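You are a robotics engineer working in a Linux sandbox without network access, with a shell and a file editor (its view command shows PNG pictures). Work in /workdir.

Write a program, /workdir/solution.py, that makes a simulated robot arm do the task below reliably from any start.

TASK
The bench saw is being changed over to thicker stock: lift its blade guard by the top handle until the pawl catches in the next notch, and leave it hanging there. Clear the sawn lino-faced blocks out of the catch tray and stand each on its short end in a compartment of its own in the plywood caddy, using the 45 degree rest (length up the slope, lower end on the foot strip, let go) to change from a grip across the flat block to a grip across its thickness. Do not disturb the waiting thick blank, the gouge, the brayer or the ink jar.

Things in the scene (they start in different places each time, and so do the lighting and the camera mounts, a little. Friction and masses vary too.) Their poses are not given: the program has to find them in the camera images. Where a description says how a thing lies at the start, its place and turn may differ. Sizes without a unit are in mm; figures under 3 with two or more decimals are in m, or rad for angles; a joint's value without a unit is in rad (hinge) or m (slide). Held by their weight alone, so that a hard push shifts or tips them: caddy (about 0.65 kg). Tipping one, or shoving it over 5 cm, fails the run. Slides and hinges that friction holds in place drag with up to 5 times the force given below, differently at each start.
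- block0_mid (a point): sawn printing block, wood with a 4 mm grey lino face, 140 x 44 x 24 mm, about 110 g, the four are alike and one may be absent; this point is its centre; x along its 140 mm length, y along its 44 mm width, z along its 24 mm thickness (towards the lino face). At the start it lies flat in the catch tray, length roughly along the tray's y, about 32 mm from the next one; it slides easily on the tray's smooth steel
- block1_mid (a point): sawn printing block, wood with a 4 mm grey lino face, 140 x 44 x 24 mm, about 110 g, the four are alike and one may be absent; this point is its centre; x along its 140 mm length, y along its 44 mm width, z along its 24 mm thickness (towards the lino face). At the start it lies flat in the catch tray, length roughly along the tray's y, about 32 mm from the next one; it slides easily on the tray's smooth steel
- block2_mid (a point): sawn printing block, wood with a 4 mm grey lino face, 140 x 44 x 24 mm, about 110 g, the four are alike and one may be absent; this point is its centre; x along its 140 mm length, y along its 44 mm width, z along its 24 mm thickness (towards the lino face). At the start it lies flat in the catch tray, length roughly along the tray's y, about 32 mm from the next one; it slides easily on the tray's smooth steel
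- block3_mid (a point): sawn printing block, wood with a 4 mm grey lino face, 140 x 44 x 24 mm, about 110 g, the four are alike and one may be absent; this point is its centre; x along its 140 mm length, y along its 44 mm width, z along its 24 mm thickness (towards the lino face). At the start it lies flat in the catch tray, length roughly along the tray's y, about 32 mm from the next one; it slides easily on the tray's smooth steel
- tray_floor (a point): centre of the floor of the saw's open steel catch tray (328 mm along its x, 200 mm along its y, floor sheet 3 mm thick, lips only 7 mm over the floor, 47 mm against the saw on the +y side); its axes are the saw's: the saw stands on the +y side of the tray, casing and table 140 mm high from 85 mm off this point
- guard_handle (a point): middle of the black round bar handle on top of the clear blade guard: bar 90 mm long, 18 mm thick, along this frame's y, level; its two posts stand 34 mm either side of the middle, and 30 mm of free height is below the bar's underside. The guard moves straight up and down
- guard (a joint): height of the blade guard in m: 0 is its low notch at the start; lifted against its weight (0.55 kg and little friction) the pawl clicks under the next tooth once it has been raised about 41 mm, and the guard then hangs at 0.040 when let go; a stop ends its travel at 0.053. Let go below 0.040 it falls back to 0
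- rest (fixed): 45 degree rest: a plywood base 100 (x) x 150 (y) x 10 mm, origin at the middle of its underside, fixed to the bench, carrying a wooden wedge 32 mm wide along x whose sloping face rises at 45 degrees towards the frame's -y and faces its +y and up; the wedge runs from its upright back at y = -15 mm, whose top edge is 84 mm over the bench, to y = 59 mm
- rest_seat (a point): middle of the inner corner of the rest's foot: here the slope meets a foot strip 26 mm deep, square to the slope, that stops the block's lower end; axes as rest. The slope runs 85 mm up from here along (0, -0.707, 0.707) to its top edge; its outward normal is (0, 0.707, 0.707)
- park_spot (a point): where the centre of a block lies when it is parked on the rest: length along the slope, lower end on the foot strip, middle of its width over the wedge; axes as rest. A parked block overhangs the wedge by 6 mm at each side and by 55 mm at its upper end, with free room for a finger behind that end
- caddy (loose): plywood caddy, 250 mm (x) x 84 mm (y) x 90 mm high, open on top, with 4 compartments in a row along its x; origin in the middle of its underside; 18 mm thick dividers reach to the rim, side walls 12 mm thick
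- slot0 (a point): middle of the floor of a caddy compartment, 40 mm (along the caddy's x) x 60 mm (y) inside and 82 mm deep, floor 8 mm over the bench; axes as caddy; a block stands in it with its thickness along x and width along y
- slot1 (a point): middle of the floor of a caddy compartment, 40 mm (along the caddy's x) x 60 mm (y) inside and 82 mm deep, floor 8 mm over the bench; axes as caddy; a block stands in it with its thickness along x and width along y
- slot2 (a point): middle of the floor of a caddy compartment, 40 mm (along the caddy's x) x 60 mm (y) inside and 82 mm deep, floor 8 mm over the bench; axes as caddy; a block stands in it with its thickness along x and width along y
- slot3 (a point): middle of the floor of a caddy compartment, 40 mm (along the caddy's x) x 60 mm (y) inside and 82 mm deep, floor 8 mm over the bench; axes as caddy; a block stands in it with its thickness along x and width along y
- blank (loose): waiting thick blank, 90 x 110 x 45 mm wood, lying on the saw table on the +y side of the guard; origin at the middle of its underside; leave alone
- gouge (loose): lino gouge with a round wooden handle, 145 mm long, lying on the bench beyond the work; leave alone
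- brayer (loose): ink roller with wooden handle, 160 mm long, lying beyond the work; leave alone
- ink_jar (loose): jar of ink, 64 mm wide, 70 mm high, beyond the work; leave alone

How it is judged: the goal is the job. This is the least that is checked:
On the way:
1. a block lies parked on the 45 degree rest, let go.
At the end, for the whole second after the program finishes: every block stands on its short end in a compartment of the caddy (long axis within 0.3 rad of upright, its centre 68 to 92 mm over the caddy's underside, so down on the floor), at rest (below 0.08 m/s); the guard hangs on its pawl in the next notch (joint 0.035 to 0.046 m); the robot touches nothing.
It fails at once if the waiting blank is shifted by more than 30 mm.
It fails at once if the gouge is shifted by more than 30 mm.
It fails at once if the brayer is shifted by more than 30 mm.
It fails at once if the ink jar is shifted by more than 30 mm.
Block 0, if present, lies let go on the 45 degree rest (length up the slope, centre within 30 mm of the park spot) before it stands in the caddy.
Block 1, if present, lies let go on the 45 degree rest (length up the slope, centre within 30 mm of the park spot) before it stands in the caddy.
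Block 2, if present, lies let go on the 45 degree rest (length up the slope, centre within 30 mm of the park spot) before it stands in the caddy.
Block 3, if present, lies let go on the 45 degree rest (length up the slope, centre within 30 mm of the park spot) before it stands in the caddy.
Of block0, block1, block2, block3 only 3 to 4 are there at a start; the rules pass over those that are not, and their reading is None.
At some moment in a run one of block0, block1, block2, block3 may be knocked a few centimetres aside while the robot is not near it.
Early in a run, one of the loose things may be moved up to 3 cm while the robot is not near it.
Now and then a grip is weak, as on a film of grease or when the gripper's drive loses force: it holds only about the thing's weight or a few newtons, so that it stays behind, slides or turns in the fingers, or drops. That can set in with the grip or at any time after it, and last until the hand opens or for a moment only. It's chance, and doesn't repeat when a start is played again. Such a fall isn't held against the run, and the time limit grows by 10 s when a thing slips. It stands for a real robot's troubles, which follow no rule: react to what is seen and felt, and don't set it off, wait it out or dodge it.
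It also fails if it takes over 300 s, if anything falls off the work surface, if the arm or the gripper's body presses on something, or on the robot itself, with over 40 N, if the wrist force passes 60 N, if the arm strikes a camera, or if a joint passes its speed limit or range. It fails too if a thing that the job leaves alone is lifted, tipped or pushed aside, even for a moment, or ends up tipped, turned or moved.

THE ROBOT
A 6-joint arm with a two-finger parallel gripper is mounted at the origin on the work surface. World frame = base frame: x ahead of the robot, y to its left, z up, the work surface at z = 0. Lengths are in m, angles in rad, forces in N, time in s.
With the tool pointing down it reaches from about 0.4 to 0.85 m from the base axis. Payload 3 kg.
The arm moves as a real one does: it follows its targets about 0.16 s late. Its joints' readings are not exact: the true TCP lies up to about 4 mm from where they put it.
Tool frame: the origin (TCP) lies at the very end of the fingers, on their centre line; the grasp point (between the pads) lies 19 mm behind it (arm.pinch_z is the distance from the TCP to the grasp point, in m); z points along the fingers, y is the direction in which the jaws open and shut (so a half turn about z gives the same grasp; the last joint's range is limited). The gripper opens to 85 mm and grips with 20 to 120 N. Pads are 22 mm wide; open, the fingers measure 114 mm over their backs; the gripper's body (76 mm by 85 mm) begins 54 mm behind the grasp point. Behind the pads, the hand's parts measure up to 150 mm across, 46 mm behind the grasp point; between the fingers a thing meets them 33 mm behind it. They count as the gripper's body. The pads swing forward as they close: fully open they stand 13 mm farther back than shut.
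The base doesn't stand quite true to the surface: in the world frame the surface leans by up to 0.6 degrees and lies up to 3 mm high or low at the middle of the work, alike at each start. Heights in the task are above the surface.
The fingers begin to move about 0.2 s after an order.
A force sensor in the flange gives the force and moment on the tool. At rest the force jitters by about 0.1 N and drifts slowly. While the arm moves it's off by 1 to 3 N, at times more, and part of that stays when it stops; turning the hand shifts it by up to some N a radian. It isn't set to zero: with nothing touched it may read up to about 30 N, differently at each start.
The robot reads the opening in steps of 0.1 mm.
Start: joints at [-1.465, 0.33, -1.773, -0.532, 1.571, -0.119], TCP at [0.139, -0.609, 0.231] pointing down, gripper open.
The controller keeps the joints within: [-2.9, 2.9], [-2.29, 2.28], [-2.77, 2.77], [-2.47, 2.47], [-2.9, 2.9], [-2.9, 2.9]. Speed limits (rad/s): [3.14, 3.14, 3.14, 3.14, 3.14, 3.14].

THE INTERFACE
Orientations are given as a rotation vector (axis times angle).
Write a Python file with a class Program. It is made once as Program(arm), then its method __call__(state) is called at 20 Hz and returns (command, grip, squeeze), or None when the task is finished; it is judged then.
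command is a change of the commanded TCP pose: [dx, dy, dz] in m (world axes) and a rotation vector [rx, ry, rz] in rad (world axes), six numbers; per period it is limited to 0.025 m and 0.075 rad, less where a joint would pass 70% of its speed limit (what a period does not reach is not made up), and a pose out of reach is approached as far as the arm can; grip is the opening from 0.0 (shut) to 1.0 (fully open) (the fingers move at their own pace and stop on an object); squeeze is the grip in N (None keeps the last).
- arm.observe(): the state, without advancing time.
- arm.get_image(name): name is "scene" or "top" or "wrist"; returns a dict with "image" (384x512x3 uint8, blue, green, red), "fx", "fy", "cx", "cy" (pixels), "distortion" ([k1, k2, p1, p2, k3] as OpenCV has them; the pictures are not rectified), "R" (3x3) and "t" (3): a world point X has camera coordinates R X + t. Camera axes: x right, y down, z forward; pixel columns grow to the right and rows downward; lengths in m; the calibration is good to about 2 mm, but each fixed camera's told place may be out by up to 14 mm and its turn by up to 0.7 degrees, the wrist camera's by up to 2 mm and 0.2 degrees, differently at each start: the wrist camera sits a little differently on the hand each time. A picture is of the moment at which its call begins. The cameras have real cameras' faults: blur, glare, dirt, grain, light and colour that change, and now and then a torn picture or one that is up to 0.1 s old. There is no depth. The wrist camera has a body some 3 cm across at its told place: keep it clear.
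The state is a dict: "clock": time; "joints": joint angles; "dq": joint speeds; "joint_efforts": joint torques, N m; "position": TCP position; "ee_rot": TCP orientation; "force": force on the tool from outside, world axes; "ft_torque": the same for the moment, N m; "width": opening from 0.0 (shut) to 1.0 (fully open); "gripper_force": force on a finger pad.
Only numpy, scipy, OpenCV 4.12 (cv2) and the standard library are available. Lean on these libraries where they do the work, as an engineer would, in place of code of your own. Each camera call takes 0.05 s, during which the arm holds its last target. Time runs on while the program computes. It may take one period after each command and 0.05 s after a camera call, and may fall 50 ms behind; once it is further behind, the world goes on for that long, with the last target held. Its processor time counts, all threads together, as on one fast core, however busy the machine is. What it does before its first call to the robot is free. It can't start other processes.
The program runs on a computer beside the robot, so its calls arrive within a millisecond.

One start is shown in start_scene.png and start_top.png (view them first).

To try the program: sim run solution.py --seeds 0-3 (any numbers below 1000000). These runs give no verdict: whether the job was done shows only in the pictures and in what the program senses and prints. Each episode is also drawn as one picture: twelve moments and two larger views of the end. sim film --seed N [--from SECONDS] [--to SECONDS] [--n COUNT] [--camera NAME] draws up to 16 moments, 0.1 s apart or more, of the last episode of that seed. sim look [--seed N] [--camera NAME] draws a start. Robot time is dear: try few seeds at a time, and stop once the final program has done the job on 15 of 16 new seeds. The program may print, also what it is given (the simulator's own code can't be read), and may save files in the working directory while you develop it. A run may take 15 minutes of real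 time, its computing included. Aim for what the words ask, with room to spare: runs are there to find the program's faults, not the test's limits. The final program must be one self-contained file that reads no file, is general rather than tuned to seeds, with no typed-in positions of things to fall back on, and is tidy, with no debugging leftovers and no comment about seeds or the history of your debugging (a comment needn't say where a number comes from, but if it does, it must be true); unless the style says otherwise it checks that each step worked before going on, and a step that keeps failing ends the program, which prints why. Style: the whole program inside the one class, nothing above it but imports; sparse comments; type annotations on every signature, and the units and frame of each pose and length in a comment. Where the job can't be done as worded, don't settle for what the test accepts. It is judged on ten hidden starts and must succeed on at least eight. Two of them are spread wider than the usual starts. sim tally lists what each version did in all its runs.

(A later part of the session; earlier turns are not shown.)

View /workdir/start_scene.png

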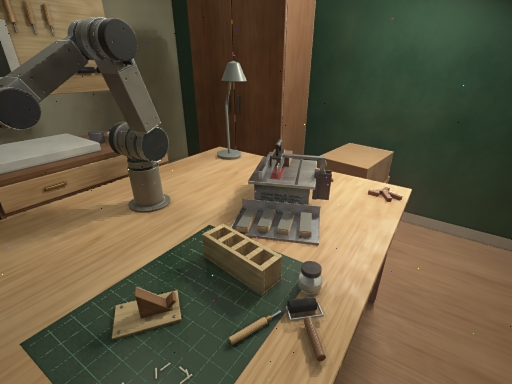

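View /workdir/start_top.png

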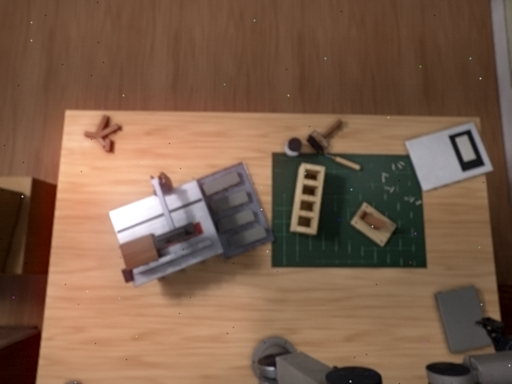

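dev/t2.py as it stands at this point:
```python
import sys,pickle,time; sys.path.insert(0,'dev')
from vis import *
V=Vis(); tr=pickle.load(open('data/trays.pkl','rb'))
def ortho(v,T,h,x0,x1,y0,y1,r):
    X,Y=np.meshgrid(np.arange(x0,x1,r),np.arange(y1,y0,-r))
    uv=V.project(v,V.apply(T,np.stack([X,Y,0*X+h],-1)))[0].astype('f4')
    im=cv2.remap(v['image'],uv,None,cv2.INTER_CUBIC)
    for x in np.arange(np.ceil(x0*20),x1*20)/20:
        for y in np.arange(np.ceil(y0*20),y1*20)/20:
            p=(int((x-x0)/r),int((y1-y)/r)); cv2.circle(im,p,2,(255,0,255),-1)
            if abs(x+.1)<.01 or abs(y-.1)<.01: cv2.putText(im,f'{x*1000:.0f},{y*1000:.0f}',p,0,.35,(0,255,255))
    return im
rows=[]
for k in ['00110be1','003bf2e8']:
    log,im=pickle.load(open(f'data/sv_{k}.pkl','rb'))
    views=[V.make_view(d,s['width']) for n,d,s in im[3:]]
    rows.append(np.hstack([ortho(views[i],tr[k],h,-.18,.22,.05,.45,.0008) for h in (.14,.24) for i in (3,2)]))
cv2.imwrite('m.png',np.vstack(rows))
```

```bash
cd /workdir; cat > solution.py <<'E'
import itertools
from collections.abc import Generator, Iterable, Sequence
from operator import itemgetter
from typing import Any

import cv2
import numpy as np
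from numpy.typing import ArrayLike
from scipy.ndimage import maximum_filter
from scipy.spatial.transform import Rotation


class Program:
    """Raises the saw's guard, then moves each block from the tray over the rest into the caddy.

    Lengths are in m, angles in rad and forces in N, and poses (4x4) and points are in the world
    frame, unless a comment says otherwise. A solid is a box: (pose of its centre, half sizes).
    A tool pose is that of the TCP. Things are found by fitting their edges to wrist pictures.
    """

    class Setback(Exception):
        """A step did not work and may be tried again."""

    PERIOD = 0.05  # s
    # m: shoulder height, upper arm, forearm, wrist link, sideways offset, wrist to TCP
    LINKS = (0.27552, 0.3619, 0.31484, 0.23202, 0.07419, 0.2269)
    JOINT_RANGE = np.array([2.9, 2.28, 2.77, 2.47, 2.9, 2.9])  # rad
    STROKE = 0.085  # m, jaws fully open
    SQUEEZE = 45.0  # N
    CREEP = 0.022  # m/s, wherever a contact may come
    HEADROOM = 0.075  # m over the bench, kept free on the way for the things to leave alone
    HALF = np.array([0.070, 0.022, 0.012])  # m, half sizes of a block in its own frame
    SLOTS = (-0.087, -0.029, 0.029, 0.087)  # m along the caddy's x
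    HANDLE = (-0.025, 0.204, 0.266)  # m, saw frame (on the bench under the tray's centre), guard low
    NOTCH = 0.040  # m, rise of the guard
    WORK = ((0.56, 0.0, 0.0), (0.30, 0.62))  # m, centre and half sizes of the bench area searched
    SEEN = 0.42  # least edge score, from 0 to 1, of a thing that is there
    # Expected errors of a start pose, in the thing's own frame: m along x, y, z, rad about them
    UPRIGHT = (0.02, 0.02, 0.003, 0.003, 0.003, 0.2)
    FREE = (0.02, 0.02, 0.02, 0.2, 0.2, 0.2)

    def __init__(self, arm: Any) -> None:
        cv2.setNumThreads(1)
        self.arm = arm
        self.make_models()
        self.state: dict = {}
        self.target = np.eye(4)  # commanded tool pose
        self.opening = self.STROKE  # m, commanded
        self.tare = np.zeros(3)  # N, world axes
        self.saw = self.rest = self.caddy = np.eye(4)
        self.eye = np.zeros(3)  # m, the wrist camera in the tool frame
        self.first_views: list[dict] = []
        self.loose: list[np.ndarray] = []  # poses of the blocks outside the caddy and the hand
        self.stowed: dict[int, np.ndarray] = {}  # slot: pose of its block
        self.held: np.ndarray | None = None  # pose of the held block in the tool frame
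        self.held_width = 0.0  # m
        self.margin = 0.003  # m, least room for the fingers at a grasp
        self.total = 0
        self.steps = self.run()

    def __call__(self, state: dict) -> tuple | None:
        self.state = state
        return next(self.steps, None)

    # ---------------------------------------------------------------- the job

    def run(self) -> Generator:
        self.target = self.chain(self.state["joints"])[0]
        self.eye = self.apply(np.linalg.inv(self.target), self.snap()["eye"])
        try:
            yield from self.persist(self.locate, 3)
            yield from self.persist(self.raise_guard, 5)
            yield from self.clear_tray()
            self.report(f"done: guard raised, {len(self.stowed)} blocks in the caddy")
        except self.Setback as why:
            self.report(f"giving up: {why}")
        yield from self.pause(4)

    def report(self, text: str) -> None:
        print(f"{self.state['clock']:6.1f} s  {text}")

    def persist(self, step: Any, tries: int) -> Generator:
        for _ in range(tries):
            try:
                return (yield from step())
            except self.Setback as why:
                self.report(str(why))
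                yield from self.withdraw()
        raise self.Setback(f"{step.__name__} failed {tries} times")

    def survey(self) -> Generator:
        views = []
        bearings = (-0.65, -0.2, 0.22, 0.62)  # rad about the base
        for bearing in bearings[::-1 if self.target[1, 3] > 0 else 1]:
            tcp = (0.54 * np.cos(bearing), 0.54 * np.sin(bearing), 0.37)  # m, world
            views.append((yield from self.look(self.pose(tcp, (0, 0, bearing)) @ self.down)))
        return views

    def locate(self) -> Generator:
        views = yield from self.survey()
        self.saw = self.find(self.saw_model, views, *self.WORK, np.arange(0, 2 * np.pi, 0.05))
        self.rest = self.find(self.rest_model, views, *self.WORK, np.arange(0, 2 * np.pi, 0.07))
        self.caddy = self.find(self.caddy_model, views, *self.WORK, np.arange(-np.pi / 2, np.pi / 2, 0.05))
        self.first_views = views

    def raise_guard(self) -> Generator:
        low = self.saw @ self.pose(self.HANDLE)
        turns = [self.pose((0, 0, -0.016), (0, 0, a)) @ self.down for a in (-np.pi / 2, np.pi / 2)]
        grip = next((g for g in turns if self.solve(low @ g) is not None), turns[0])  # tool in handle frame
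        hover = self.lifted(low @ grip, 0.095)
        handle, raised = self.see_guard((yield from self.look(hover, 0.055)))
        if raised:
            return
        tool = handle @ grip
        yield from self.descend(tool, [(0.034, 0.12), (0, 0.05)], "the guard's handle")
        yield from self.clamp(0.018)
        gripped = self.target
        yield from self.slide(self.lifted(gripped, self.NOTCH), 0.05, 30)
        yield from self.slide(self.lifted(gripped, self.NOTCH + 0.009), self.CREEP, 22)
        yield from self.pause(5)
        yield from self.slide(self.lifted(gripped, self.NOTCH + 0.001), self.CREEP, 22)
        yield from self.pause(3)
        yield from self.release(0.055)
        yield from self.slide(hover, 0.15)
        if not self.see_guard((yield from self.look(hover, 0.055)))[1]:
            raise self.Setback("the guard did not stay up")
        self.report("guard hangs in the next notch")

    def clear_tray(self) -> Generator:
        setbacks, unsure = 0, False
        while True:
            try:
                block = yield from self.next_block(unsure)
                if block is None:
                    return
                if not self.is_parked(block):
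                    block = yield from self.park(block)
                yield from self.stow(block)
                unsure = False
            except self.Setback as why:
                self.report(str(why))
                setbacks, unsure = setbacks + 1, True
                yield from self.withdraw()
                if setbacks >= 10:
                    raise self.Setback(f"{setbacks} setbacks, the last being: {why}") from why

    def next_block(self, unsure: bool) -> Generator:
        """Pose of the block to move next, or None once all are seen standing in the caddy."""
        if unsure:
            parked = yield from self.check_rest()
            if parked is not None:
                return parked
        for _ in range(4):
            yield from self.check_tray()
            self.total = min(4, max(self.total, len(self.loose) + len(self.stowed)))
            short = len(self.loose) + len(self.stowed) < max(self.total, 3)
            if short or not self.loose:
                yield from self.check_caddy()
                if len(self.stowed) >= max(self.total, 3) and not self.loose:
                    return None
            if len(self.loose) + len(self.stowed) < max(self.total, 3):
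                stray = yield from self.find_stray()
                if stray is not None:
                    self.loose.append(stray)
                    if self.is_parked(stray) or self.plan_grasp(stray, self.parkings()):
                        return stray
                if not self.loose:
                    raise self.Setback("a block is missing and cannot be found")
            plans = [(self.plan_grasp(b, self.parkings()), b) for b in self.loose]
            costs = [(plan[0] + 0.5 * np.linalg.norm(b[:3, 3] - self.rest[:3, 3]), b) for plan, b in plans if plan]
            if costs:
                return min(costs, key=itemgetter(0))[1]
            yield from self.make_room()
        raise self.Setback("no block has room for the fingers")

    def park(self, block: np.ndarray) -> Generator:
        yield from self.pick(block, self.parkings())
        hover = self.lifted(self.plan_place(self.held, self.parkings())[1], 0.07)
        self.see_held((yield from self.look(hover)))
        _, tool, spot = self.plan_place(self.held, self.parkings())
        yield from self.travel(self.lifted(tool, 0.06), 0.2)
        yield from self.settle()
        if (yield from self.slide(self.lifted(tool, 0.014), 0.08)):
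            yield from self.slide(self.lifted(tool, -0.004), 0.016, 4.5)
        gap = self.state["position"][2] - tool[2, 3]
        yield from self.release(self.held_width + 0.026)
        self.loose.append(spot)
        yield from self.slide(self.target @ self.pose((0, 0, -0.06)), 0.18)
        self.report(f"block let go on the rest, {1000 * gap:+.1f} mm from the expected height")
        return spot

    def stow(self, block: np.ndarray) -> Generator:
        free = [i for i in (3, 2, 1, 0) if i not in self.stowed]
        if not free:
            raise self.Setback("no compartment is free")
        slot = free[0]
        yield from self.pick(block, self.standings(slot), by_end=True)
        rise = 0.107  # m: brings the block's lower end 25 mm over the rim
        tool = self.plan_place(self.held, self.standings(slot))[1]
        view = yield from self.look(self.lifted(tool, rise) @ self.pose((-0.075, 0, 0)))
        self.see_held(view)
        self.see_caddy([view])
        _, tool, spot = self.plan_place(self.held, self.standings(slot))
        yield from self.descend(tool, [(rise, 0.11), (0.094, 0.06), (0.074, self.CREEP)], "the caddy's rim")
        if (yield from self.slide(self.lifted(tool, 0.036), 0.07)):
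            yield from self.slide(self.lifted(tool, -0.003), self.CREEP, 5)
        gap = self.state["position"][2] - tool[2, 3]
        yield from self.release(self.held_width + 0.011)
        self.stowed[slot] = spot
        yield from self.settle()
        yield from self.slide(self.lifted(self.target, 0.085), 0.1, 10)
        self.see_stowed([(yield from self.look(self.target))], [slot])
        if slot not in self.stowed:
            raise self.Setback("the block is not standing in its compartment")
        self.report(f"block stands in compartment {slot}, let go {1000 * gap:+.1f} mm from the expected height")

    def pick(self, block: np.ndarray, spots: list, by_end: bool = False) -> Generator:
        """Grips the block so that it can be put at one of the poses `spots`, and lifts it clear."""
        back = 0.062 if by_end else 0.09  # m from the grasp along the fingers
        for looks in range(3):
            plan = self.plan_grasp(block, spots, by_end)
            if not plan:
                raise self.Setback("the block has no room for the fingers")
            _, tool, opening, size, depth = plan
            hover = tool @ self.pose((0, 0, -back))
            turn, shift = self.difference(hover, self.target)
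            if looks and np.linalg.norm(turn) < 0.12 and np.linalg.norm(shift) < 0.025:
                break
            block = self.see_block(block, (yield from self.look(hover, opening)))
            if by_end and not self.is_parked(block):
                raise self.Setback("the block does not lie parked on the rest")
        yield from self.travel(tool @ self.pose((0, 0, -depth - 0.018)), 0.2)
        self.opening = opening
        try:
            yield from self.descend(tool, [(0, 0.04 if by_end else self.CREEP)], "the block")
        except self.Setback:
            self.margin = 0.006
            raise
        yield from self.clamp(size)
        self.loose = [b for b in self.loose if b is not block]
        self.held, self.held_width = np.linalg.inv(tool) @ block, self.width()
        lowest = self.apply(block, self.corners)[:, 2].min()
        clear = self.lifted(self.target, max(0.05, self.HEADROOM + 0.015 - lowest))
        if not ((yield from self.slide(self.lifted(self.target, 0.012), 0.04, 20))
                and (yield from self.slide(clear, 0.12, 20))):
            raise self.Setback("the block is caught on something")

    def make_room(self) -> Generator:
        """Drags a hemmed-in block sideways with the shut fingertips pressed on its top."""
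        options = []
        for block in self.loose:
            others = self.obstacles(without=block)
            for flip, distance in itertools.product((0, np.pi), (0.02, 0.03, 0.04, -0.02, -0.03, -0.04)):
                top = self.apply(block, self.corners)[:, 2].max()
                tool = self.pose((*block[:2, 3], top), (0, 0, self.yaw(block) + flip)) @ self.down
                shift = distance * tool[:3, 1]  # m, world
                there = self.pose(shift) @ block
                middle = self.apply(there, self.corners * (1, 1, 0.5))
                if self.distance(middle, others).min() < 0 or self.room(tool, 0, others) < 0.003:
                    continue
                grip = self.pose(shift - (0, 0, 0.013)) @ tool
                room = self.room(grip, 0.062, others)
                options.append((min(room, 0.008) - 0.05 * abs(distance), tool, shift))
        if not options:
            raise self.Setback("no block has room for the fingers, and none can be dragged")
        _, tool, shift = max(options, key=itemgetter(0))
        self.report("dragging a block away from its neighbour")
        self.opening = 0.0
        yield from self.travel(self.lifted(tool, 0.07))
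        yield from self.descend(tool, [(0.01, 0.1)], "the block")
        yield from self.settle()
        if (yield from self.slide(self.lifted(tool, -0.008), 0.012, 3)):
            raise self.Setback("the block to drag is not there")
        ticks = round(np.linalg.norm(shift) / 0.001)
        for i in range(ticks + 10):
            push = self.state["force"] - self.tare
            step = np.array([0, 0, np.clip(3e-5 * (push[2] - 7), -3e-4, 1e-3)])  # holds 7 N
            if np.linalg.norm(push[:2]) > 9:
                break
            yield from self.tick(self.pose(step + (i >= 10) * shift / ticks) @ self.target)
        yield from self.pause(3)
        yield from self.slide(self.lifted(self.target, 0.08), 0.12, np.inf)

    def withdraw(self) -> Generator:
        """Lets go of what is held, as low down as it will go, and backs away."""
        yield from self.settle()
        if self.held is not None and abs(self.width() - self.held_width) < 0.005:
            lowest = self.apply(self.target @ self.held, self.corners)[:, 2].min()
            self.held = None
            yield from self.slide(self.lifted(self.target, -lowest - 0.005), self.CREEP)
        self.held = None
        yield from self.release(max(self.opening, min(self.width() + 0.012, self.STROKE)))
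        yield from self.settle()
        yield from self.slide(self.target @ self.pose((0, 0, -0.045)), 0.08, 15)
        rise = self.HEADROOM + 0.04 - self.target[2, 3]
        yield from self.slide(self.lifted(self.target, max(rise, 0.01)), 0.1, 15)

    # ---------------------------------------------------------------- looking for things

    def look(self, tool: np.ndarray, opening: float = STROKE) -> Generator:
        if self.held is None and tool is not self.target:
            self.opening = opening
        yield from self.travel(tool)
        yield from self.settle()
        return self.snap()

    def look_from(self, frame: np.ndarray, eye: ArrayLike, yaws: Sequence[float]) -> Generator:
        """A picture looking down from `eye` (m, in `frame`), the hand at the first yaw in reach."""
        tools = [self.pose(self.apply(frame, eye), (0, 0, self.yaw(frame) + yaw)) @ self.down @ self.pose(-self.eye)
                 for yaw in yaws]
        return (yield from self.look(next((t for t in tools if self.solve(t) is not None), tools[0])))

    def find(self, model: dict, views: list, centre: ArrayLike, half: ArrayLike, yaws: np.ndarray,
             others: Sequence = ()) -> np.ndarray:
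        """Pose of a thing standing on the bench within `half` (m, x and y) of `centre`."""
        shapes = [(model["outline"], self.pose(turn=(0, 0, yaw))) for yaw in yaws]
        starts = self.search(shapes, views, centre, half, 0.004, 5)
        pose, score = max((self.fit(model, s, views, self.UPRIGHT, 5, others) for s in starts), key=itemgetter(1))
        if score < self.SEEN:
            raise self.Setback(f"the {model['name']} is not seen (score {score:.2f})")
        return pose

    def see_guard(self, view: dict) -> tuple[np.ndarray, bool]:
        """Pose of the handle, and whether it hangs in the upper notch."""
        starts = [self.saw @ self.pose(np.add(self.HANDLE, (0, 0, z))) for z in (0, self.NOTCH)]
        fits = [self.fit(self.guard_model, s, [view], (0.01, 0.01, 0.001, 0.002, 0.002, 0.01), 9) for s in starts]
        handle, score = max(fits, key=itemgetter(1))
        if score < self.SEEN - 0.07:
            raise self.Setback(f"the guard is not seen (score {score:.2f})")
        return handle, handle[2, 3] > starts[0][2, 3] + self.NOTCH / 2

    def see_caddy(self, views: list) -> None:
        others = [(b, self.HALF) for b in self.stowed.values()]
        if self.held is not None:
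            others.append((self.target @ self.held, self.HALF))
        old, yaws = self.caddy, self.yaw(self.caddy) + np.arange(-0.3, 0.31, 0.04)
        self.caddy = self.find(self.caddy_model, views, old[:3, 3], (0.045, 0.045), yaws, others)
        self.stowed = {i: self.caddy @ np.linalg.inv(old) @ b for i, b in self.stowed.items()}

    def see_stowed(self, views: list, slots: Iterable[int]) -> None:
        walls = self.placed(self.caddy_model, self.caddy)
        for slot in slots:
            self.stowed.pop(slot, None)
            others = walls + [(b, self.HALF) for b in self.stowed.values()]
            upright = self.standings(slot)[0]
            starts = [upright @ self.pose((0, y, z)) for y in (0, -0.009, 0.009) for z in (0, -0.009, 0.009)]
            spread = (0.002, 0.005, 0.005, 0.1, 0.06, 0.06)
            block, score = max((self.fit(self.block, s, views, spread, 5, others) for s in starts), key=itemgetter(1))
            if score > self.SEEN:
                self.stowed[slot] = block

    def see_block(self, block: np.ndarray, view: dict) -> np.ndarray:
        """The loose block's pose, measured again from close by."""
        rest = [b for b in self.loose if b is not block]
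        others = [(b, self.HALF) for b in rest] + self.placed(self.rest_model, self.rest)
        if self.is_parked(block):
            spread, shifts = (0.004, 0.01, 0.005, 0.02, 0.015, 0.1), (0, -0.008, 0.008)
            starts = [block @ self.pose((0, y, 0)) for y in shifts]
        else:
            spread, starts = (0.01, 0.01, 0.002, 0.01, 0.005, 0.1), [block]
        seen, score = max((self.fit(self.block, s, [view], spread, 6, others) for s in starts), key=itemgetter(1))
        if score < self.SEEN - 0.1:
            raise self.Setback(f"the block is not where it was (score {score:.2f})")
        self.loose = rest + [seen]
        return seen

    def see_held(self, view: dict) -> None:
        """Measures how the block has slid or turned between the pads."""
        across_width = abs(self.held[1, 1]) > 0.7
        spread = (0.006, 0.002, 0.003, 0.003, 0.04, 0.003) if across_width else (0.004, 0.004, 0.002, 0.003, 0.003, 0.03)
        by_end = abs(self.held[2, 0]) > 0.7
        slides = [(0, 0, 0.009 * i) for i in range(3)] if by_end else [(0.015 * i, 0, 0) for i in range(-3, 3)]
        pads = self.pose((0, 0, -0.012))  # tool frame
        fits = []
        for slide, turn in itertools.product(slides, (0, -0.15, 0.15, -0.3, 0.3, -0.5, 0.5, -0.75, 0.75)):
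            start = self.tool() @ pads @ self.pose(turn=(0, turn, 0)) @ np.linalg.inv(pads) @ self.pose(slide) @ self.held
            block, score = self.fit(self.block, start, [view], spread, 6)
            fits.append((score - 0.04 * (turn != 0) - 0.03 * any(slide), block))
        score, block = max(fits, key=itemgetter(0))
        if score > self.SEEN - 0.1:
            self.held = np.linalg.inv(self.tool()) @ block

    def check_tray(self) -> Generator:
        views = []
        for x in (-0.07, 0.07):
            views.append((yield from self.look_from(self.saw, (x, -0.095, 0.32), (-np.pi / 2, 0))))
        self.loose = self.see_tray(views)

    def see_tray(self, views: list) -> list:
        self.saw = self.fit(self.saw_model, self.saw, views, (0.003, 0.003, 0.001, 0.001, 0.001, 0.004), 4)[0]
        shapes = self.lying(np.arange(0, np.pi, 0.05), 0, 0.003)
        starts = self.search(shapes, views, self.saw[:3, 3], (0.16, 0.16), 0.0025, 24)
        starts = [s for s in starts if (np.abs(self.apply(np.linalg.inv(self.saw), s[:3, 3])[:2]) < (0.155, 0.085)).all()]
        fits = [self.fit(self.block, s, views, (0.01, 0.003, 0.003, 0.005, 0.02, 0.02), 4) for s in starts]
        blocks = []
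        for block, score in sorted(fits, key=itemgetter(1), reverse=True):
            if score > self.SEEN - 0.04 and self.woodiness(block, views) > 0.12 and not self.overlaps(block, [(b, self.HALF) for b in blocks]):
                blocks.append(block)
        return blocks

    def check_rest(self) -> Generator:
        """Pose of the block parked on the rest, or None."""
        views = []
        for x in (-0.05, 0.07):
            views.append((yield from self.look_from(self.rest, (x, -0.03, 0.36), (0, np.pi / 2))))
        others = self.placed(self.rest_model, self.rest)
        starts = [spot @ self.pose((0, y, 0)) for spot in self.parkings()[:2] for y in (0, -0.009, 0.009)]
        block, score = max((self.fit(self.block, s, views, (0.005, 0.01, 0.01, 0.03, 0.03, 0.1), 6, others) for s in starts),
                           key=itemgetter(1))
        self.loose = [b for b in self.loose if not self.is_parked(b)]
        if score < self.SEEN + 0.05 or not self.is_parked(block):
            return None
        self.loose.append(block)
        return block

    def check_caddy(self) -> Generator:
        views = []
        for x, y in ((0.04, -0.09), (-0.04, -0.05)):
            views.append((yield from self.look_from(self.caddy, (x, y, 0.38), (-np.pi / 2, np.pi / 2))))
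        self.see_caddy(views)
        self.see_stowed(views, range(4))

    def find_stray(self) -> Generator:
        """Pose of a block that has come to lie where the first survey showed none, or None."""
        views = yield from self.survey()
        yaws = np.arange(0, 2 * np.pi, np.pi / 40)
        shapes = [s for floor in (0, 0.01, 0.027, 0.09) for s in self.lying(yaws[:40], 0, floor)]
        shapes += [s for pitch in (0.17, 0.35, 0.55, 0.78) for s in self.lying(yaws, pitch, 0.003)]
        shapes += self.lying(yaws[:40:2], np.pi / 2, 0.002)
        known = [(b, self.HALF) for b in self.loose + list(self.stowed.values())] + self.placed(self.caddy_model, self.caddy)
        starts = self.search(shapes, views, *self.WORK, 0.004, 25, self.first_views)
        fits = [self.fit(self.block, s, views, self.FREE, 4, known) for s in starts]
        fresh = [(score - 0.5 * self.fit(self.block, b, self.first_views, [1e-4] * 6, 2, known)[1], b)
                 for b, score in fits if not self.overlaps(b, known)]
        for _, block in sorted(fresh, key=itemgetter(0), reverse=True)[:2]:
            bearing = np.arctan2(block[1, 3], block[0, 3])
            frame = self.pose((*block[:2, 3], 0), (0, 0, bearing))
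            close = []
            for eye in ((0.09, -0.08, 0.38), (-0.01, 0.05, 0.38)):
                close.append((yield from self.look_from(frame, eye, (0,))))
            starts = [block @ self.pose((x, 0, 0), (roll, 0, 0)) for x in (0, -0.012, 0.012) for roll in np.arange(0, np.pi, np.pi / 8)]
            block, score = max((self.fit(self.block, s, close, self.FREE, 7, known) for s in starts), key=itemgetter(1))
            if score > self.SEEN + 0.03 and not self.overlaps(block, known):
                self.report(f"found a stray block at {block[:3, 3].round(3)}")
                return block
        return None

    def lying(self, yaws: np.ndarray, pitch: float, floor: float) -> list:
        """Search shapes of a block on its face or side, one end raised by `pitch`, `floor` m high."""
        shapes = []
        for roll in (0, np.pi / 2):
            tilt = self.pose(turn=(0, -pitch, 0)) @ self.pose(turn=(roll, 0, 0))
            tilt[2, 3] = floor - self.apply(tilt, self.corners)[:, 2].min()
            edges = self.box_edges(self.corners)
            up = np.argmax(tilt[2, :3] * (0.7, 1, 1))
            outline = edges[(edges[:, :, up] > 0).all(1)]
            shapes += [(outline, self.pose(turn=(0, 0, yaw)) @ tilt) for yaw in yaws]
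        return shapes

    def is_parked(self, block: np.ndarray) -> bool:
        spot = self.parkings()[0]
        return np.linalg.norm(block[:3, 3] - spot[:3, 3]) < 0.022 and abs(block[:3, 0] @ spot[:3, 0]) > 0.97

    def overlaps(self, block: np.ndarray, solids: list) -> bool:
        core = self.apply(block, np.linspace((-0.06, 0, 0), (0.06, 0, 0), 7))
        return bool(solids) and self.distance(core, solids).min() < 0.006

    # ---------------------------------------------------------------- planning

    def parkings(self) -> list:
        """Poses of a block on the rest, the first on its face and the second on its side."""
        slope = self.rest @ self.seat
        return [slope @ self.pose((0.07, 0, 0.022 if quarter % 2 else 0.012), (0, 0, end))
                @ self.pose(turn=(quarter * np.pi / 2, 0, 0)) for end in (0, np.pi) for quarter in range(4)]

    def standings(self, slot: int) -> list:
        """Poses of a block standing in a compartment."""
        middle = self.caddy @ self.pose((self.SLOTS[slot], 0, 0.078))
        return [middle @ self.pose(turn=(0, 0, a)) @ self.pose(turn=(0, b, 0))
                for a in (0, np.pi) for b in (-np.pi / 2, np.pi / 2)]

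    def plan_place(self, held: np.ndarray, spots: list, without: np.ndarray | None = None) -> tuple:
        """(cost, tool pose, block pose) of the best way to put down a block at `held` (tool frame)."""
        size = 2 * np.abs(held[1, :3]) @ self.HALF
        solids, now, options = self.obstacles(without), self.state["joints"], []
        for spot in spots:
            tool = spot @ np.linalg.inv(held)
            if tool[2, 2] < -0.35 and self.solve(self.lifted(tool, 0.11)) is not None:
                room = self.room(tool, size + 0.01, solids)
                if room > -0.012:
                    cost = 0.1 * np.abs(self.solve(tool) - now).sum() + tool[2, 2] + 60 * max(0.002 - room, 0)
                    options.append((cost, tool, spot))
        if not options:
            raise self.Setback("the block cannot be put down the way it is held")
        return min(options, key=itemgetter(0))

    def plan_grasp(self, block: np.ndarray, spots: list, by_end: bool = False) -> tuple | None:
        """(cost, tool pose, opening, size gripped, depth), lengths in m, of the best grasp, or None."""
        solids, best = self.obstacles(block), None
        for effort, grip, size, depth, end in self.grips:
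            tool = block @ grip
            if best and effort - 2 > best[0]:
                break
            if tool[2, 2] > -0.55 or by_end and not (end and size < 0.03):
                continue
            if self.solve(tool @ self.pose((0, 0, -0.09))) is None:
                continue
            room, opening = max((min(self.room(tool, size + 2 * play, solids), play,
                                     self.room(tool @ self.pose((0, 0, -0.04)), size + 2 * play, solids)), size + 2 * play)
                                for play in ((0.013,) if end else (0.009, 0.0055)))
            if room < self.margin:
                continue
            try:
                cost = effort + 150 * max(0.0055 - room, 0) + self.plan_place(np.linalg.inv(grip), spots, block)[0]
            except self.Setback:
                continue
            cost += tool[2, 2] + 0.1 * np.abs(self.solve(tool) - self.state["joints"]).sum()
            if not best or cost < best[0]:
                best = (cost, tool, opening, size, depth)
        return best

    def obstacles(self, without: np.ndarray | None = None) -> list:
        if not self.first_views:
            return []
        blocks = [(b, self.HALF) for b in self.loose + list(self.stowed.values()) if b is not without]
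        return (blocks + self.placed(self.rest_model, self.rest) + self.placed(self.caddy_model, self.caddy)
                + [(self.saw @ p, h) for p, h in self.saw_solids])

    def room(self, tool: np.ndarray, opening: float, solids: list, floor: float = 0.0) -> float:
        """Least gap (m) from the arm, hand and held block to `solids` and to the height `floor`."""
        joints = self.solve(tool)
        if joints is None:
            return -1.0
        gap, tip = opening / 2, -0.013 * (opening / self.STROKE) ** 3
        # Spheres (x, y, z, radius) in m, tool frame
        side = [(x, gap + y, tip - z, 0.004) for x in (-0.007, 0.007) for y in (0.004, 0.0105) for z in (0.004, 0.02, 0.034)]
        side += [(0, 0.026 + 0.78 * gap, -0.06, 0.017), (0, 0.048, -0.09, 0.022)]
        hand = np.r_[side, np.array(side) * (1, -1, 1, 1),
                     [(0, 0, -0.115, 0.048), (0, 0, -0.17, 0.05), (*self.eye, 0.027)]]
        if self.held is not None and floor:
            hand = np.r_[hand, np.c_[self.apply(self.held, self.block["points"][::2, 3]), np.zeros(len(self.block["points"][::2]))]]
        arm = self.chain(joints)[1]
        centres, radii = np.r_[self.apply(tool, hand[:, :3]), arm], np.r_[hand[:, 3], np.full(len(arm), 0.062)]
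        gaps = centres[:, 2] - floor
        if solids:
            gaps = np.minimum(gaps, self.distance(centres, solids))
        return float((gaps - radii).min())

    # ---------------------------------------------------------------- moving

    def tool(self) -> np.ndarray:
        return self.pose(self.state["position"], self.state["ee_rot"])

    def width(self) -> float:
        return self.state["width"] * self.STROKE

    def tick(self, target: np.ndarray) -> Generator:
        turn, shift = self.difference(target, self.target)
        self.target = target
        yield np.r_[shift, turn], self.opening / self.STROKE, self.SQUEEZE
        if self.held is not None and self.width() < self.held_width - 0.008:
            self.held = None
            raise self.Setback("the block slipped out of the fingers")

    def pause(self, ticks: int) -> Generator:
        for _ in range(ticks):
            yield from self.tick(self.target)

    def settle(self) -> Generator:
        """Waits for the arm to stand still, and zeroes the force there."""
        for _ in range(20):
            yield from self.pause(1)
            if np.abs(self.state["dq"]).max() < 0.012:
                break
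        yield from self.pause(2)
        self.tare = self.state["force"].copy()
        if np.linalg.norm(self.state["position"] - self.target[:3, 3]) > 0.005:
            self.target = self.tool()

    def travel(self, goal: np.ndarray, speed: float = 0.45) -> Generator:
        """Moves the tool to `goal` on the lowest joint-space arch that clears everything."""
        first, last = self.solve(self.target, 0), self.solve(goal)
        if first is None or last is None:
            raise self.Setback(f"{goal[:3, 3].round(2)} is out of reach")
        if np.abs(first - last).max() < 1e-4:
            return
        solids, opening = self.obstacles(), max(self.opening, self.width())
        need = min([0.022] + [self.room(t, opening, solids, self.HEADROOM) - 0.003 for t in (self.target, goal)])
        s, arches = np.linspace(0, 1, 25)[:, None], []
        for height in min(goal[2, 3], self.target[2, 3]) + np.arange(0, 0.45, 0.04):
            b, c = (self.solve(self.lifted(t, max(height - t[2, 3], 0)), 0) for t in (self.target, goal))
            if b is None or c is None:
                break
            path = (1 - s) ** 3 * first + 3 * s * (1 - s) ** 2 * b + 3 * s * s * (1 - s) * c + s ** 3 * last
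            tools = [self.chain(q)[0] for q in path]
            arches.append((min(self.room(t, opening, solids, self.HEADROOM) for t in tools[2:-2]), path, tools))
            if arches[-1][0] >= need:
                break
        room, path, tools = max(arches, key=itemgetter(0))
        if room < min(need, 0) - 0.01:
            raise self.Setback("there is no clear way for the arm")
        turns, shifts = np.linalg.norm([self.difference(a, b) for a, b in zip(tools[1:], tools)], axis=2).T
        spans = np.max([shifts / speed, turns / 1.3, np.abs(np.diff(path, axis=0)).max(1) / 1.8], axis=0)
        times = np.r_[0, np.cumsum(spans + 1e-6)]  # s at top speed
        ticks = int(max(1.5 * times[-1], np.sqrt(3.5 * shifts.sum()), 0.2) / self.PERIOD) + 1
        for u in np.arange(1, ticks + 1) / ticks:
            at = times[-1] * u * u * (3 - 2 * u)
            yield from self.tick(self.chain([np.interp(at, times, q) for q in path.T])[0])

    def slide(self, goal: np.ndarray, speed: float, limit: float = 7.0) -> Generator:
        """Moves the tool straight to `goal` at `speed` m/s; False if a force over `limit` stops it."""
        start = self.target
        turn, shift = self.difference(goal, start)
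        ticks = int(max(np.linalg.norm(shift) / speed, np.linalg.norm(turn) / 0.6) / self.PERIOD) + 1
        for u in np.arange(1, ticks + 1) / ticks:
            target = self.pose(turn=u * turn) @ start
            target[:3, 3] = start[:3, 3] + u * shift
            if self.solve(target, 0) is None:
                return False
            yield from self.tick(target)
            if np.linalg.norm(self.state["force"] - self.tare) > limit:
                # The arm lags its target, so the target is pulled well back for a moment.
                here, back = self.tool(), -shift / (np.linalg.norm(shift) + 1e-9)
                for distance in (0.004, 0.002, 0.001):
                    yield from self.tick(self.pose(distance * back) @ here)
                return False
        return True

    def descend(self, tool: np.ndarray, stages: list, what: str) -> Generator:
        """Goes towards `tool` through `stages` of (height over it in m, speed in m/s), touching nothing."""
        yield from self.settle()
        for height, speed in stages:
            if not (yield from self.slide(self.lifted(tool, height), speed)):
                raise self.Setback(f"unexpected contact at {what}")

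    def clamp(self, size: float) -> Generator:
        """Shuts the jaws on a thing `size` m thick, giving way to its push."""
        yield from self.pause(3)
        for tick in range(45):
            self.opening = self.opening - 0.003 if self.opening > size - 0.004 else 0.0
            push, before = self.state["force"] - self.tare, self.width()
            give = 3e-5 * (push - np.clip(push, -3, 3))
            yield from self.tick(self.pose(np.clip(give, -0.001, 0.001)) @ self.target)
            if tick > 14 and self.opening == 0 and before - self.width() < 0.0002 and np.abs(give).max() < 1e-4:
                break
        if abs(self.width() - size) > 0.005:
            raise self.Setback(f"the jaws shut to {1000 * self.width():.0f} mm, not {1000 * size:.0f} mm")

    def release(self, opening: float) -> Generator:
        self.held, self.opening = None, opening
        for _ in range(25):
            yield from self.pause(1)
            if self.width() > opening - 0.002:
                break
        yield from self.pause(2)

    def chain(self, q: ArrayLike) -> tuple[np.ndarray, np.ndarray]:
        """Tool pose, and points along the arm's wrist and forearm, for the joint angles `q`."""
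        height, upper, fore, link, offset, hand = self.LINKS
        pitches = np.cumsum([q[1], -q[2], q[3]])
        a, b, u = np.c_[np.sin(pitches), np.zeros(3), np.cos(pitches)]
        elbow = (0, 0, height) + upper * a
        knuckle = elbow + fore * b
        wrist = knuckle + link * u + (0, offset, 0)
        n = np.array([u[2], 0, -u[0]])
        z = np.sin(q[4]) * n - (0, np.cos(q[4]), 0)
        v = -np.cos(q[4]) * n - (0, np.sin(q[4]), 0)
        tool = np.eye(4)
        tool[:3] = np.array([np.cos(q[5]) * u + np.sin(q[5]) * v, np.cos(q[5]) * v - np.sin(q[5]) * u, z, wrist + hand * z]).T
        base = self.pose(turn=(0, 0, q[0]))
        arm = [wrist - k * link * u for k in (0, 0.33, 0.67, 1)] + [knuckle - k * fore * b for k in (0, 0.3, 0.6)]
        return base @ tool, self.apply(base, arm)

    def solve(self, tool: np.ndarray, spare: float = 0.1) -> np.ndarray | None:
        """Elbow-up joint angles for a tool pose, `spare` rad clear of limits and singularities, or None."""
        height, upper, fore, link, offset, hand = self.LINKS
        wrist = tool[:3, 3] - hand * tool[:3, 2]
        q1 = np.arctan2(wrist[1], wrist[0]) - np.arcsin(min(offset / np.hypot(*wrist[:2]), 1))
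        back = self.pose(turn=(0, 0, -q1))[:3, :3]
        wrist, (x, y, z) = back @ wrist, (back @ tool[:3, :3]).T
        pitch = np.arctan2(-z[2], z[0])
        u = np.array([np.sin(pitch), 0, np.cos(pitch)])
        out, _, up = wrist - link * u - (0, 0, height)
        bend = (out * out + up * up - upper ** 2 - fore ** 2) / (2 * upper * fore)
        if abs(bend) > np.cos(0.2 + 2 * spare) or abs(z[1]) > np.cos(0.2 + spare):
            return None
        q3 = -np.arccos(bend)
        q2 = np.arctan2(out, up) + np.arctan2(fore * np.sin(q3), upper + fore * np.cos(q3))
        q = np.array([q1, q2, q3, pitch - q2 + q3, np.arccos(-z[1]), np.arctan2(-y @ u, x @ u)])
        return q if (np.abs(q) < self.JOINT_RANGE - 0.02 - spare).all() else None

    # ---------------------------------------------------------------- pictures

    def snap(self) -> dict:
        shot = self.arm.get_image("wrist")
        light = np.log(cv2.GaussianBlur(shot["image"].astype(np.float32), (0, 0), 0.8) + 15)
        mix = np.array([[1 / 3, 1 / 3, 1 / 3], [-1.5, 0, 1.5], [-1, 2, -1]], np.float32)  # brightness, warmth, green
        lens = np.array([[shot["fx"], 0, shot["cx"]], [0, shot["fy"], shot["cy"]], [0, 0, 1]])
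        turn, shift = np.array(shot["R"]), np.array(shot["t"])
        free = np.zeros(light.shape[:2], np.uint8)
        free[3:-3, 3:-3] = 1
        a, b = 282 - 68 * self.state["width"], 290 + 62 * self.state["width"]  # pixel columns of the fingertips
        hand = [(40, 384), (a - 105, 270), (a - 22, 222), (a + 12, 218), (a + 12, 275), (b - 8, 275), (b - 8, 218),
                (b + 22, 222), (b + 125, 265), (560, 330), (560, 384)]
        cv2.fillPoly(free, [np.array(hand, np.int32)], 0)
        return {"colour": cv2.transform(light, mix), "P": lens @ np.c_[turn, shift], "eye": -turn.T @ shift, "free": free}

    @staticmethod
    def project(view: dict, points: np.ndarray) -> tuple[np.ndarray, np.ndarray]:
        """Pixels and depths (m) of points."""
        rays = points @ view["P"][:, :3].T + view["P"][:, 3]
        depth = np.maximum(rays[..., 2:], 0.02)
        return rays[..., :2] / depth, depth

    @staticmethod
    def sample(image: np.ndarray, pixels: np.ndarray) -> np.ndarray:
        values = cv2.remap(image, pixels.reshape(len(pixels), -1, 2).astype(np.float32), None, cv2.INTER_LINEAR)
        return values.reshape(pixels.shape[:-1] + image.shape[2:])

    def visible(self, view: dict, model: dict, pose: np.ndarray, others: Sequence) -> np.ndarray:
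        """The pieces of the model's edges (m, its own frame) that the view shows."""
        points = self.apply(pose, model["points"])
        pixels = self.project(view, points)[0]
        shown = (self.sample(view["free"], pixels).min(1) > 0) & (np.linalg.norm(pixels[:, -1] - pixels[:, 0], axis=1) > 1.5)
        for box, half in [*self.placed(model, pose), *others]:
            eye = (view["eye"] - box[:3, 3]) @ box[:3, :3]
            ray = (points[:, 3] - view["eye"]) @ box[:3, :3] + 1e-12
            a, b = (0.0004 - half - eye) / ray, (half - 0.0004 - eye) / ray
            shown &= np.minimum(a, b).max(1) > np.maximum(a, b).min(1).clip(max=1)
        return model["points"][shown]

    def match(self, view: dict, points: np.ndarray, reach: float) -> tuple[np.ndarray, np.ndarray, np.ndarray]:
        """Per edge piece: pixels across it to the picture's edge, that edge's worth, and pixels per m (world)."""
        pixels, depth = self.project(view, points)
        along = pixels[:, -1] - pixels[:, 0]
        normal = along[:, ::-1] * (1, -1) / np.linalg.norm(along, axis=1, keepdims=True)
        steps = np.arange(-reach - 1, reach + 1.1, 0.5)
        cut = self.sample(view["colour"], pixels[:, :, None] + steps[:, None] * normal[:, None, None]).mean(1)
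        edge, steps = np.linalg.norm(cut[:, 2:] - cut[:, :-2], axis=2), steps[2:-2]
        a, b, c = edge[:, :-2], edge[:, 1:-1], edge[:, 2:]
        offset = np.clip(steps + 0.25 * (c - a) / np.maximum(2 * b - a - c, 1e-6), -reach, reach)
        worth = ((b >= a) & (b > c)) * b / (b + 0.04) * np.exp(-np.square(steps / (0.8 * reach)))
        best, lens = (np.arange(len(edge)), worth.argmax(1)), view["P"][:, :3]
        return offset[best], worth[best], (normal @ lens[:2] - (normal * pixels[:, 3]).sum(1)[:, None] * lens[2]) / depth[:, 3]

    def fit(self, model: dict, start: np.ndarray, views: list, spread: ArrayLike, reach: float,
            others: Sequence = ()) -> tuple[np.ndarray, float]:
        """Pose near `start` that lays the model's edges on the pictures' (within `reach` pixels), and its score."""
        pose, moved, prior = start, np.zeros(6), np.diag(1 / np.square(spread))
        for pixels in (reach, reach, min(reach, 4), min(reach, 3), 2, 2):
            rows = []
            for view in views:
                points = self.visible(view, model, pose, others)
                if len(points):
                    offset, worth, slope = self.match(view, self.apply(pose, points), pixels)
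                    slope = slope @ pose[:3, :3]
                    rows.append(np.c_[slope, np.cross(points[:, 3], slope), offset, worth])
            if not rows:
                return pose, 0.0
            rows = np.concatenate(rows)
            slopes, offset, worth, step = rows[:, :6], rows[:, 6], rows[:, 7], np.zeros(6)
            for _ in range(3):
                weighted = slopes.T * worth / (1 + np.square((offset - slopes @ step) / (0.35 * pixels)))
                step = np.linalg.solve(weighted @ slopes + prior, weighted @ offset - prior @ moved)
            pose, moved = pose @ self.pose(step[:3], step[3:]), moved + step
        return pose, float(worth.sum() / (len(worth) + 3))

    def woodiness(self, block: np.ndarray, views: list) -> float:
        """How much warmer in colour than the tray's steel the block's long sides look."""
        floor = self.apply(self.saw, np.mgrid[-0.15:0.15:0.01, -0.08:0.08:0.02, 0:1].reshape(3, -1).T)
        axis, warmth = 1 if abs(block[2, 2]) > 0.7 else 2, [0.0]
        for view, sign in itertools.product(views, (-1, 1)):
            middle = sign * np.eye(3)[axis] * self.HALF  # block frame
            if sign * self.apply(np.linalg.inv(block), view["eye"])[axis] > self.HALF[axis] + 0.02:
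                side = self.apply(block, np.linspace(middle - (0.06, 0, 0), middle + (0.06, 0, 0), 15))
                wood, steel = (self.sample(view["colour"], self.project(view, p)[0])[:, 1] for p in (side, floor))
                warmth.append(np.median(wood) - np.median(steel))
        return float(max(warmth))

    def edge_maps(self, views: list, plane: np.ndarray, size: tuple[int, int]) -> np.ndarray:
        """Strength of edges in 12 directions on a level grid; `plane` maps its cells to points."""
        maps, seen = np.zeros((12, size[1], size[0]), np.float32), np.zeros(size[::-1], np.float32)
        angles, ones = np.arange(12, dtype=np.float32) * np.pi / 6, np.ones((1, 3), np.float32)
        for view in views:
            flat, free = (cv2.warpPerspective(view[key], view["P"] @ plane, size, flags=cv2.INTER_LINEAR | cv2.WARP_INVERSE_MAP)
                          for key in ("colour", "free"))
            gx, gy = (cv2.Sobel(flat, -1, *axis, scale=1 / 8) for axis in ((1, 0), (0, 1)))
            c, s = cv2.transform(gy * gy - gx * gx, ones), cv2.transform(-2 * gx * gy, ones)
            power, free = np.hypot(c, s) + 1e-9, cv2.erode(free, np.ones((3, 3)))
            agree = np.maximum(np.cos(angles)[:, None, None] * (c / power) + np.sin(angles)[:, None, None] * (s / power), 0)
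            maps += agree * agree * (free * np.sqrt(power) / (np.sqrt(power) + 0.04))
            seen += free
        return maps / np.maximum(seen, 1)

    def search(self, shapes: list, views: list, centre: ArrayLike, half: ArrayLike, cell: float, count: int,
               ignore: Sequence = ()) -> list:
        """Best poses of `shapes` (edges, pose), slid over a level grid of `cell` m round `centre`.

        Edges that the views `ignore` also show do not count.
        """
        nx, ny = (2 * np.array(half) / cell).astype(int) + 1
        pad = int(max(np.linalg.norm(edges, axis=2).max() for edges, _ in shapes) / cell) + 2
        x0, y0 = np.array(centre[:2]) - half
        layers, best, which = {}, np.full((ny, nx), -1.0), np.zeros((ny, nx), int)
        for index, (edges, pose) in enumerate(shapes):
            total, points = np.zeros((ny, nx), np.float32), 0
            for a, b in self.apply(pose, edges) / cell:
                direction = round(np.arctan2(b[1] - a[1], b[0] - a[0]) * 12 / np.pi) % 12
                n = max(2, round(np.linalg.norm(b - a) / 3))
                cells = (a + (np.arange(n)[:, None] + 0.5) / n * (b - a)) / (1, 1, 2) + (pad, pad, 0)
                for i, j, k in cells.round().astype(int).tolist():
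                    if k not in layers:
                        plane = np.array([[cell, 0, x0 - pad * cell], [0, cell, y0 - pad * cell], [0, 0, centre[2] + 2 * k * cell], [0, 0, 1]])
                        size = (int(nx) + 2 * pad, int(ny) + 2 * pad)
                        layers[k] = self.edge_maps(views, plane, size)
                        if ignore:
                            layers[k] = np.maximum(layers[k] - self.edge_maps(ignore, plane, size), 0)
                    total += layers[k][direction, j:j + ny, i:i + nx]
                points += n
            total /= points + 6
            which[total > best] = index
            np.maximum(best, total, out=best)
        j, i = np.nonzero(best == maximum_filter(best, 7))
        return [self.pose((x0 + cell * i[n], y0 + cell * j[n], centre[2])) @ shapes[which[j[n], i[n]]][1]
                for n in np.argsort(-best[j, i])[:count]]

    # ---------------------------------------------------------------- shapes

    def make_models(self) -> None:
        """Edges and solids of the things, each in its own frame. Lengths here are in mm."""
        ring, solid = self.ring, self.solid
        self.down = self.pose(turn=(np.pi, 0, 0))
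        self.corners = np.array(list(itertools.product(*zip(-self.HALF, self.HALF))))  # m
        edges = 1000 * self.box_edges(self.corners)
        self.block = self.model("block", edges, edges, [(np.eye(4), self.HALF)], 15)

        rim = ring(-125, 125, -42, 42, 90)
        for x in self.SLOTS:
            rim += ring(1000 * x - 20, 1000 * x + 20, -30, 30, 90)
        self.caddy_model = self.model("caddy", rim + ring(-125, 125, -42, 42, 0), rim, [solid(-125, 125, -42, 42, 0, 90)], 22)

        # The seat frame has its origin in the rest's inner corner, x up the slope and z out of it.
        self.seat = self.pose((0, 0.0451, 0.0239), (0, 0, -np.pi / 2)) @ self.pose(turn=(0, -np.pi / 4, 0))
        wedge = list(self.apply(self.seat, np.array(ring(0, 85, -16, 16, 0) + ring(-8, 0, -16, 16, 26)) / 1000) * 1000)
        solids = [solid(-50, 50, -75, 75, 0, 10), solid(-16, 16, -15, 22, 10, 47), solid(-16, 16, -15, -2, 10, 71)]
        solids += [(self.seat @ p, h) for p, h in (solid(0, 75, -16, 16, -10, 0), solid(-8, 0, -16, 16, 0, 26))]
        base = ring(-50, 50, -75, 75, 10)
        self.rest_model = self.model("rest", base + wedge + ring(-50, 50, -75, 75, 0), base + wedge[:4], solids, 22)

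        lips = [ring(-166, 166, -102, 102, 10)[i] for i in (0, 1, 3)]
        table = ring(-128, 138, 85, 400, 140)
        self.saw_model = self.model("saw", lips + table + ring(59, 70, 90, 397, 140), lips + table[:1],
                                    [solid(-128, 138, 85, 400, 130, 140)], 30)
        self.saw_solids = [solid(-128, 138, 85, 420, 0, 140), solid(-105, 20, 105, 420, 140, 186), solid(-45, -5, 138, 270, 140, 268),
                           solid(-34, -16, 159, 249, 140, 315), solid(-5, 200, 170, 240, 140, 275), solid(-166, 166, 100, 103, 0, 50),
                           solid(-166, 166, -102, 102, -10, 3), solid(-166, -163, -102, 102, 0, 10), solid(163, 166, -102, 102, 0, 10),
                           solid(-166, 166, -102, -99, 0, 10)]
        guard = ring(-19, 19, -66, 66, -41) + ring(-9, 9, -45, 45, 0)[1::2] + ring(25, 135, -9, 9, -46)[::2]
        self.guard_model = self.model("guard", guard, guard, [solid(-8, 8, -45, 45, -4, 0)], 15)
        self.grips = sorted(self.make_grips(), key=itemgetter(0))

    def make_grips(self) -> Generator:
        """(effort, tool pose in the block's frame, size gripped in m, depth in m, whether by an end)."""
        for quarter, flip in itertools.product(range(4), (0, np.pi)):
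            roll, spin = self.pose(turn=(quarter * np.pi / 2, 0, 0)), self.down @ self.pose(turn=(0, 0, flip))
            size, top = (0.024, 0.022) if quarter % 2 else (0.044, 0.012)
            for along, lean, depth in itertools.product((0, -0.014, 0.014, -0.03, 0.03), (0, -0.25, 0.25, -0.5, 0.5),
                                                        (0.03, 0.02) if quarter % 2 else (0.0195, 0.0145)):
                grip = roll @ self.pose((along, 0, top), (0, lean, 0)) @ spin @ self.pose((0, 0, depth))
                yield 30 * abs(along) + 2 * abs(lean) + 0.4 * (depth < 1.4 * top), grip, size, depth + 0.012 * abs(lean), False
            if quarter == 1:
                for end in (-np.pi / 2, np.pi / 2):
                    yield 0.5, roll @ self.pose(turn=(0, end, 0)) @ spin @ self.pose((0, 0, -0.037)), size, 0.033, True

    @staticmethod
    def model(name: str, edges: ArrayLike, outline: ArrayLike, solids: list, piece: float) -> dict:
        """Cuts edges (mm, own frame) into pieces of about `piece` mm; the model is in m."""
        points = []
        for a, b in np.array(edges, float):
            n = max(1, round(np.linalg.norm(b - a) / piece))
            points.append(a + ((np.arange(n)[:, None] + np.linspace(0.15, 0.85, 7)) / n)[..., None] * (b - a))
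        return {"name": name, "points": np.concatenate(points) / 1000, "outline": np.array(outline) / 1000, "solids": solids}

    @staticmethod
    def ring(x0: float, x1: float, y0: float, y1: float, z: float) -> list:
        corners = [(x0, y0, z), (x1, y0, z), (x1, y1, z), (x0, y1, z)]
        return [(corners[i], corners[(i + 1) % 4]) for i in range(4)]

    def solid(self, *limits: float) -> tuple[np.ndarray, np.ndarray]:
        """A solid (in m) from its x, y and z limits in mm."""
        low, high = np.reshape(limits, (3, 2)).T / 1000
        return self.pose((low + high) / 2), (high - low) / 2

    @staticmethod
    def box_edges(corners: np.ndarray) -> np.ndarray:
        return np.array([(corners[i], corners[i | bit]) for i in range(8) for bit in (1, 2, 4) if not i & bit])

    @staticmethod
    def placed(model: dict, pose: np.ndarray) -> list:
        return [(pose @ box, half) for box, half in model["solids"]]

    @staticmethod
    def distance(points: np.ndarray, solids: list) -> np.ndarray:
        """Signed distance (m) of each point from the nearest solid."""
        boxes, halves = (np.array(part) for part in zip(*solids))
        out = np.abs((points - boxes[:, None, :3, 3]) @ boxes[:, :3, :3]) - halves[:, None]
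        return (np.linalg.norm(np.maximum(out, 0), axis=2) + np.minimum(out.max(2), 0)).min(0)

    @staticmethod
    def pose(shift: ArrayLike = (0, 0, 0), turn: ArrayLike = (0, 0, 0)) -> np.ndarray:
        pose = np.eye(4)
        pose[:3, :3], pose[:3, 3] = cv2.Rodrigues(np.array(turn, float))[0], shift
        return pose

    def lifted(self, pose: np.ndarray, height: float) -> np.ndarray:
        return self.pose((0, 0, height)) @ pose

    @staticmethod
    def apply(pose: np.ndarray, points: ArrayLike) -> np.ndarray:
        return np.asarray(points) @ pose[:3, :3].T + pose[:3, 3]

    @staticmethod
    def yaw(pose: np.ndarray) -> float:
        return float(np.arctan2(pose[1, 0], pose[0, 0]))

    @staticmethod
    def difference(a: np.ndarray, b: np.ndarray) -> tuple[np.ndarray, np.ndarray]:
        """Rotation vector (rad) and shift (m), world axes, that take pose b to pose a."""
        return Rotation.from_matrix(a[:3, :3] @ b[:3, :3].T).as_rotvec(), a[:3, 3] - b[:3, 3]
E
cat > dev/wrap.txt <<'E'


import pickle, traceback
Base = Program
class Program(Base):
    def __init__(s, arm):
        s.rec = dict(log=[], shots=[], fits=[], calls=[]); s.real = arm
        Base.__init__(s, s)
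    def get_image(s, n):
        s.shot = s.real.get_image(n); return s.shot
    def snap(s):
        v = Base.snap(s); v['id'] = len(s.rec['shots'])
        s.rec['shots'].append((s.shot, dict(s.state), dict(saw=s.saw, rest=s.rest, caddy=s.caddy, held=s.held, loose=list(s.loose), stowed=dict(s.stowed), target=s.target)))
        return v
    def fit(s, model, start, views, *a):
        T, sc = Base.fit(s, model, start, views, *a)
        import sys
        f = sys._getframe(1)
        while f.f_code.co_name.startswith('<'): f = f.f_back
        s.rec['fits'].append((f.f_code.co_name, model['name'], [v['id'] for v in views], start, T, sc, len(s.rec['shots'])))
        return T, sc
    def __call__(s, st):
        s.rec['log'].append(dict(st, target=s.target, opening=s.opening, tare=s.tare))
        try: r = Base.__call__(s, st)
        except Exception:
            print(traceback.format_exc()); r = None
        if r is None:
            key = '%08x' % int(abs(s.rec['log'][0]['force'][0]) * 1e6); print('rec', key)
            pickle.dump(s.rec, open(f'/workdir/data/r_{key}.pkl', 'wb'))
        return r
E
cat > dev/lib.py <<'E'
import sys,pickle,time,os; sys.path.insert(0,'/workdir')
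os.environ['OMP_NUM_THREADS']='1'; os.environ['OPENBLAS_NUM_THREADS']='1'
import numpy as np,cv2
from solution import Program,Rotation
np.set_printoptions(precision=3,suppress=True,linewidth=170)
class Arm:
    def get_image(s,n): return s.shot
def mk():
    P=Program(Arm()); P.eye=np.array([.072,-.021,-.142]); return P
def view(P,shot,st):
    P.arm.shot=shot; P.state=st; v=P.snap(); v['image']=shot['image']; return v
def f(T): return np.r_[T[:3,3]*1000,Rotation.from_matrix(T[:3,:3]).as_euler('xyz')].round(2)
def draw(P,v,items,k=2):
    im=cv2.resize(v['image'],None,fx=k,fy=k,interpolation=cv2.INTER_CUBIC)
    for m,T in items:
        pts=P.visible(v,m,T,())
        if len(pts):
            for s in (P.project(v,P.apply(T,pts))[0]+.5)*k-.5: cv2.line(im,tuple((s[2]*16).astype(int)),tuple((s[-3]*16).astype(int)),(255,0,255),1,cv2.LINE_AA,4)
    return im
def load(k): return pickle.load(open(f'/workdir/data/r_{k}.pkl','rb'))
def restore(P,rec,i):
    for k,v in rec['shots'][i][2].items(): setattr(P,k,v.copy() if v is not None else v)
    P.state=rec['shots'][i][1]; P.first_views=[view(P,*rec['shots'][j][:2]) for j in (1,2,3,4)]; P.state=rec['shots'][i][1]
def grid(ims,n):
    ims=ims+[ims[0]*0]*(-len(ims)%n); return np.vstack([np.hstack(ims[i:i+n]) for i in range(0,len(ims),n)])
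E
cat > dev/t6.py <<'E'
from lib import *
P=mk()
for k in ['00439b18','00110be1','00051a68','003bf2e8']:
    log,im=pickle.load(open(f'data/sv_{k}.pkl','rb'))
    views=[view(P,d,s) for n,d,s in im[3:]]
    t=time.time()
    fit=P.fit; sc=[]
    def ff(*a): r=fit(*a); sc.append(round(r[1],2)); return r
    P.fit=ff
    P.saw = P.find(P.saw_model, views, *P.WORK, np.arange(0, 2 * np.pi, 0.05))
    P.rest = P.find(P.rest_model, views, *P.WORK, np.arange(0, 2 * np.pi, 0.07))
    P.caddy = P.find(P.caddy_model, views, *P.WORK, np.arange(-np.pi / 2, np.pi / 2, 0.05))
    P.fit=fit; P.first_views=views
    print(f(P.saw),f(P.rest),f(P.caddy),sc,time.time()-t); t=time.time()
    P.loose=P.see_tray(views[1:3]); print(time.time()-t)
    for b in P.loose:
        t=time.time(); pl=P.plan_grasp(b,P.parkings()); print(f(np.linalg.inv(P.saw)@b),round(P.woodiness(b,views[1:3]),2),pl and (round(pl[0],2),f(pl[1]),P.solve(pl[1]),pl[2:]),round(time.time()-t,2))
    pp=P.plan_place(np.linalg.inv(pl[1])@b,P.parkings()); print('park',pp[0],f(pp[1]),P.solve(pp[1]))
    P.loose=[pp[2]]; pl=P.plan_grasp(pp[2],P.standings(3),True); print('regrip',pl and (f(pl[1]),P.solve(pl[1]),pl[2:]))
    for s in range(4):
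        p2=P.plan_place(np.linalg.inv(pl[1])@pp[2],P.standings(s)); print(f(p2[1]),P.solve(p2[1]))
q=np.array([.3,.4,-1.5,-.3,1.1,.7]); print(P.solve(P.chain(q)[0]), f(P.chain(log[50]['joints'])[0]),f(P.pose(log[50]['position'],log[50]['ee_rot'])))
E
python3 dev/t6.py
```

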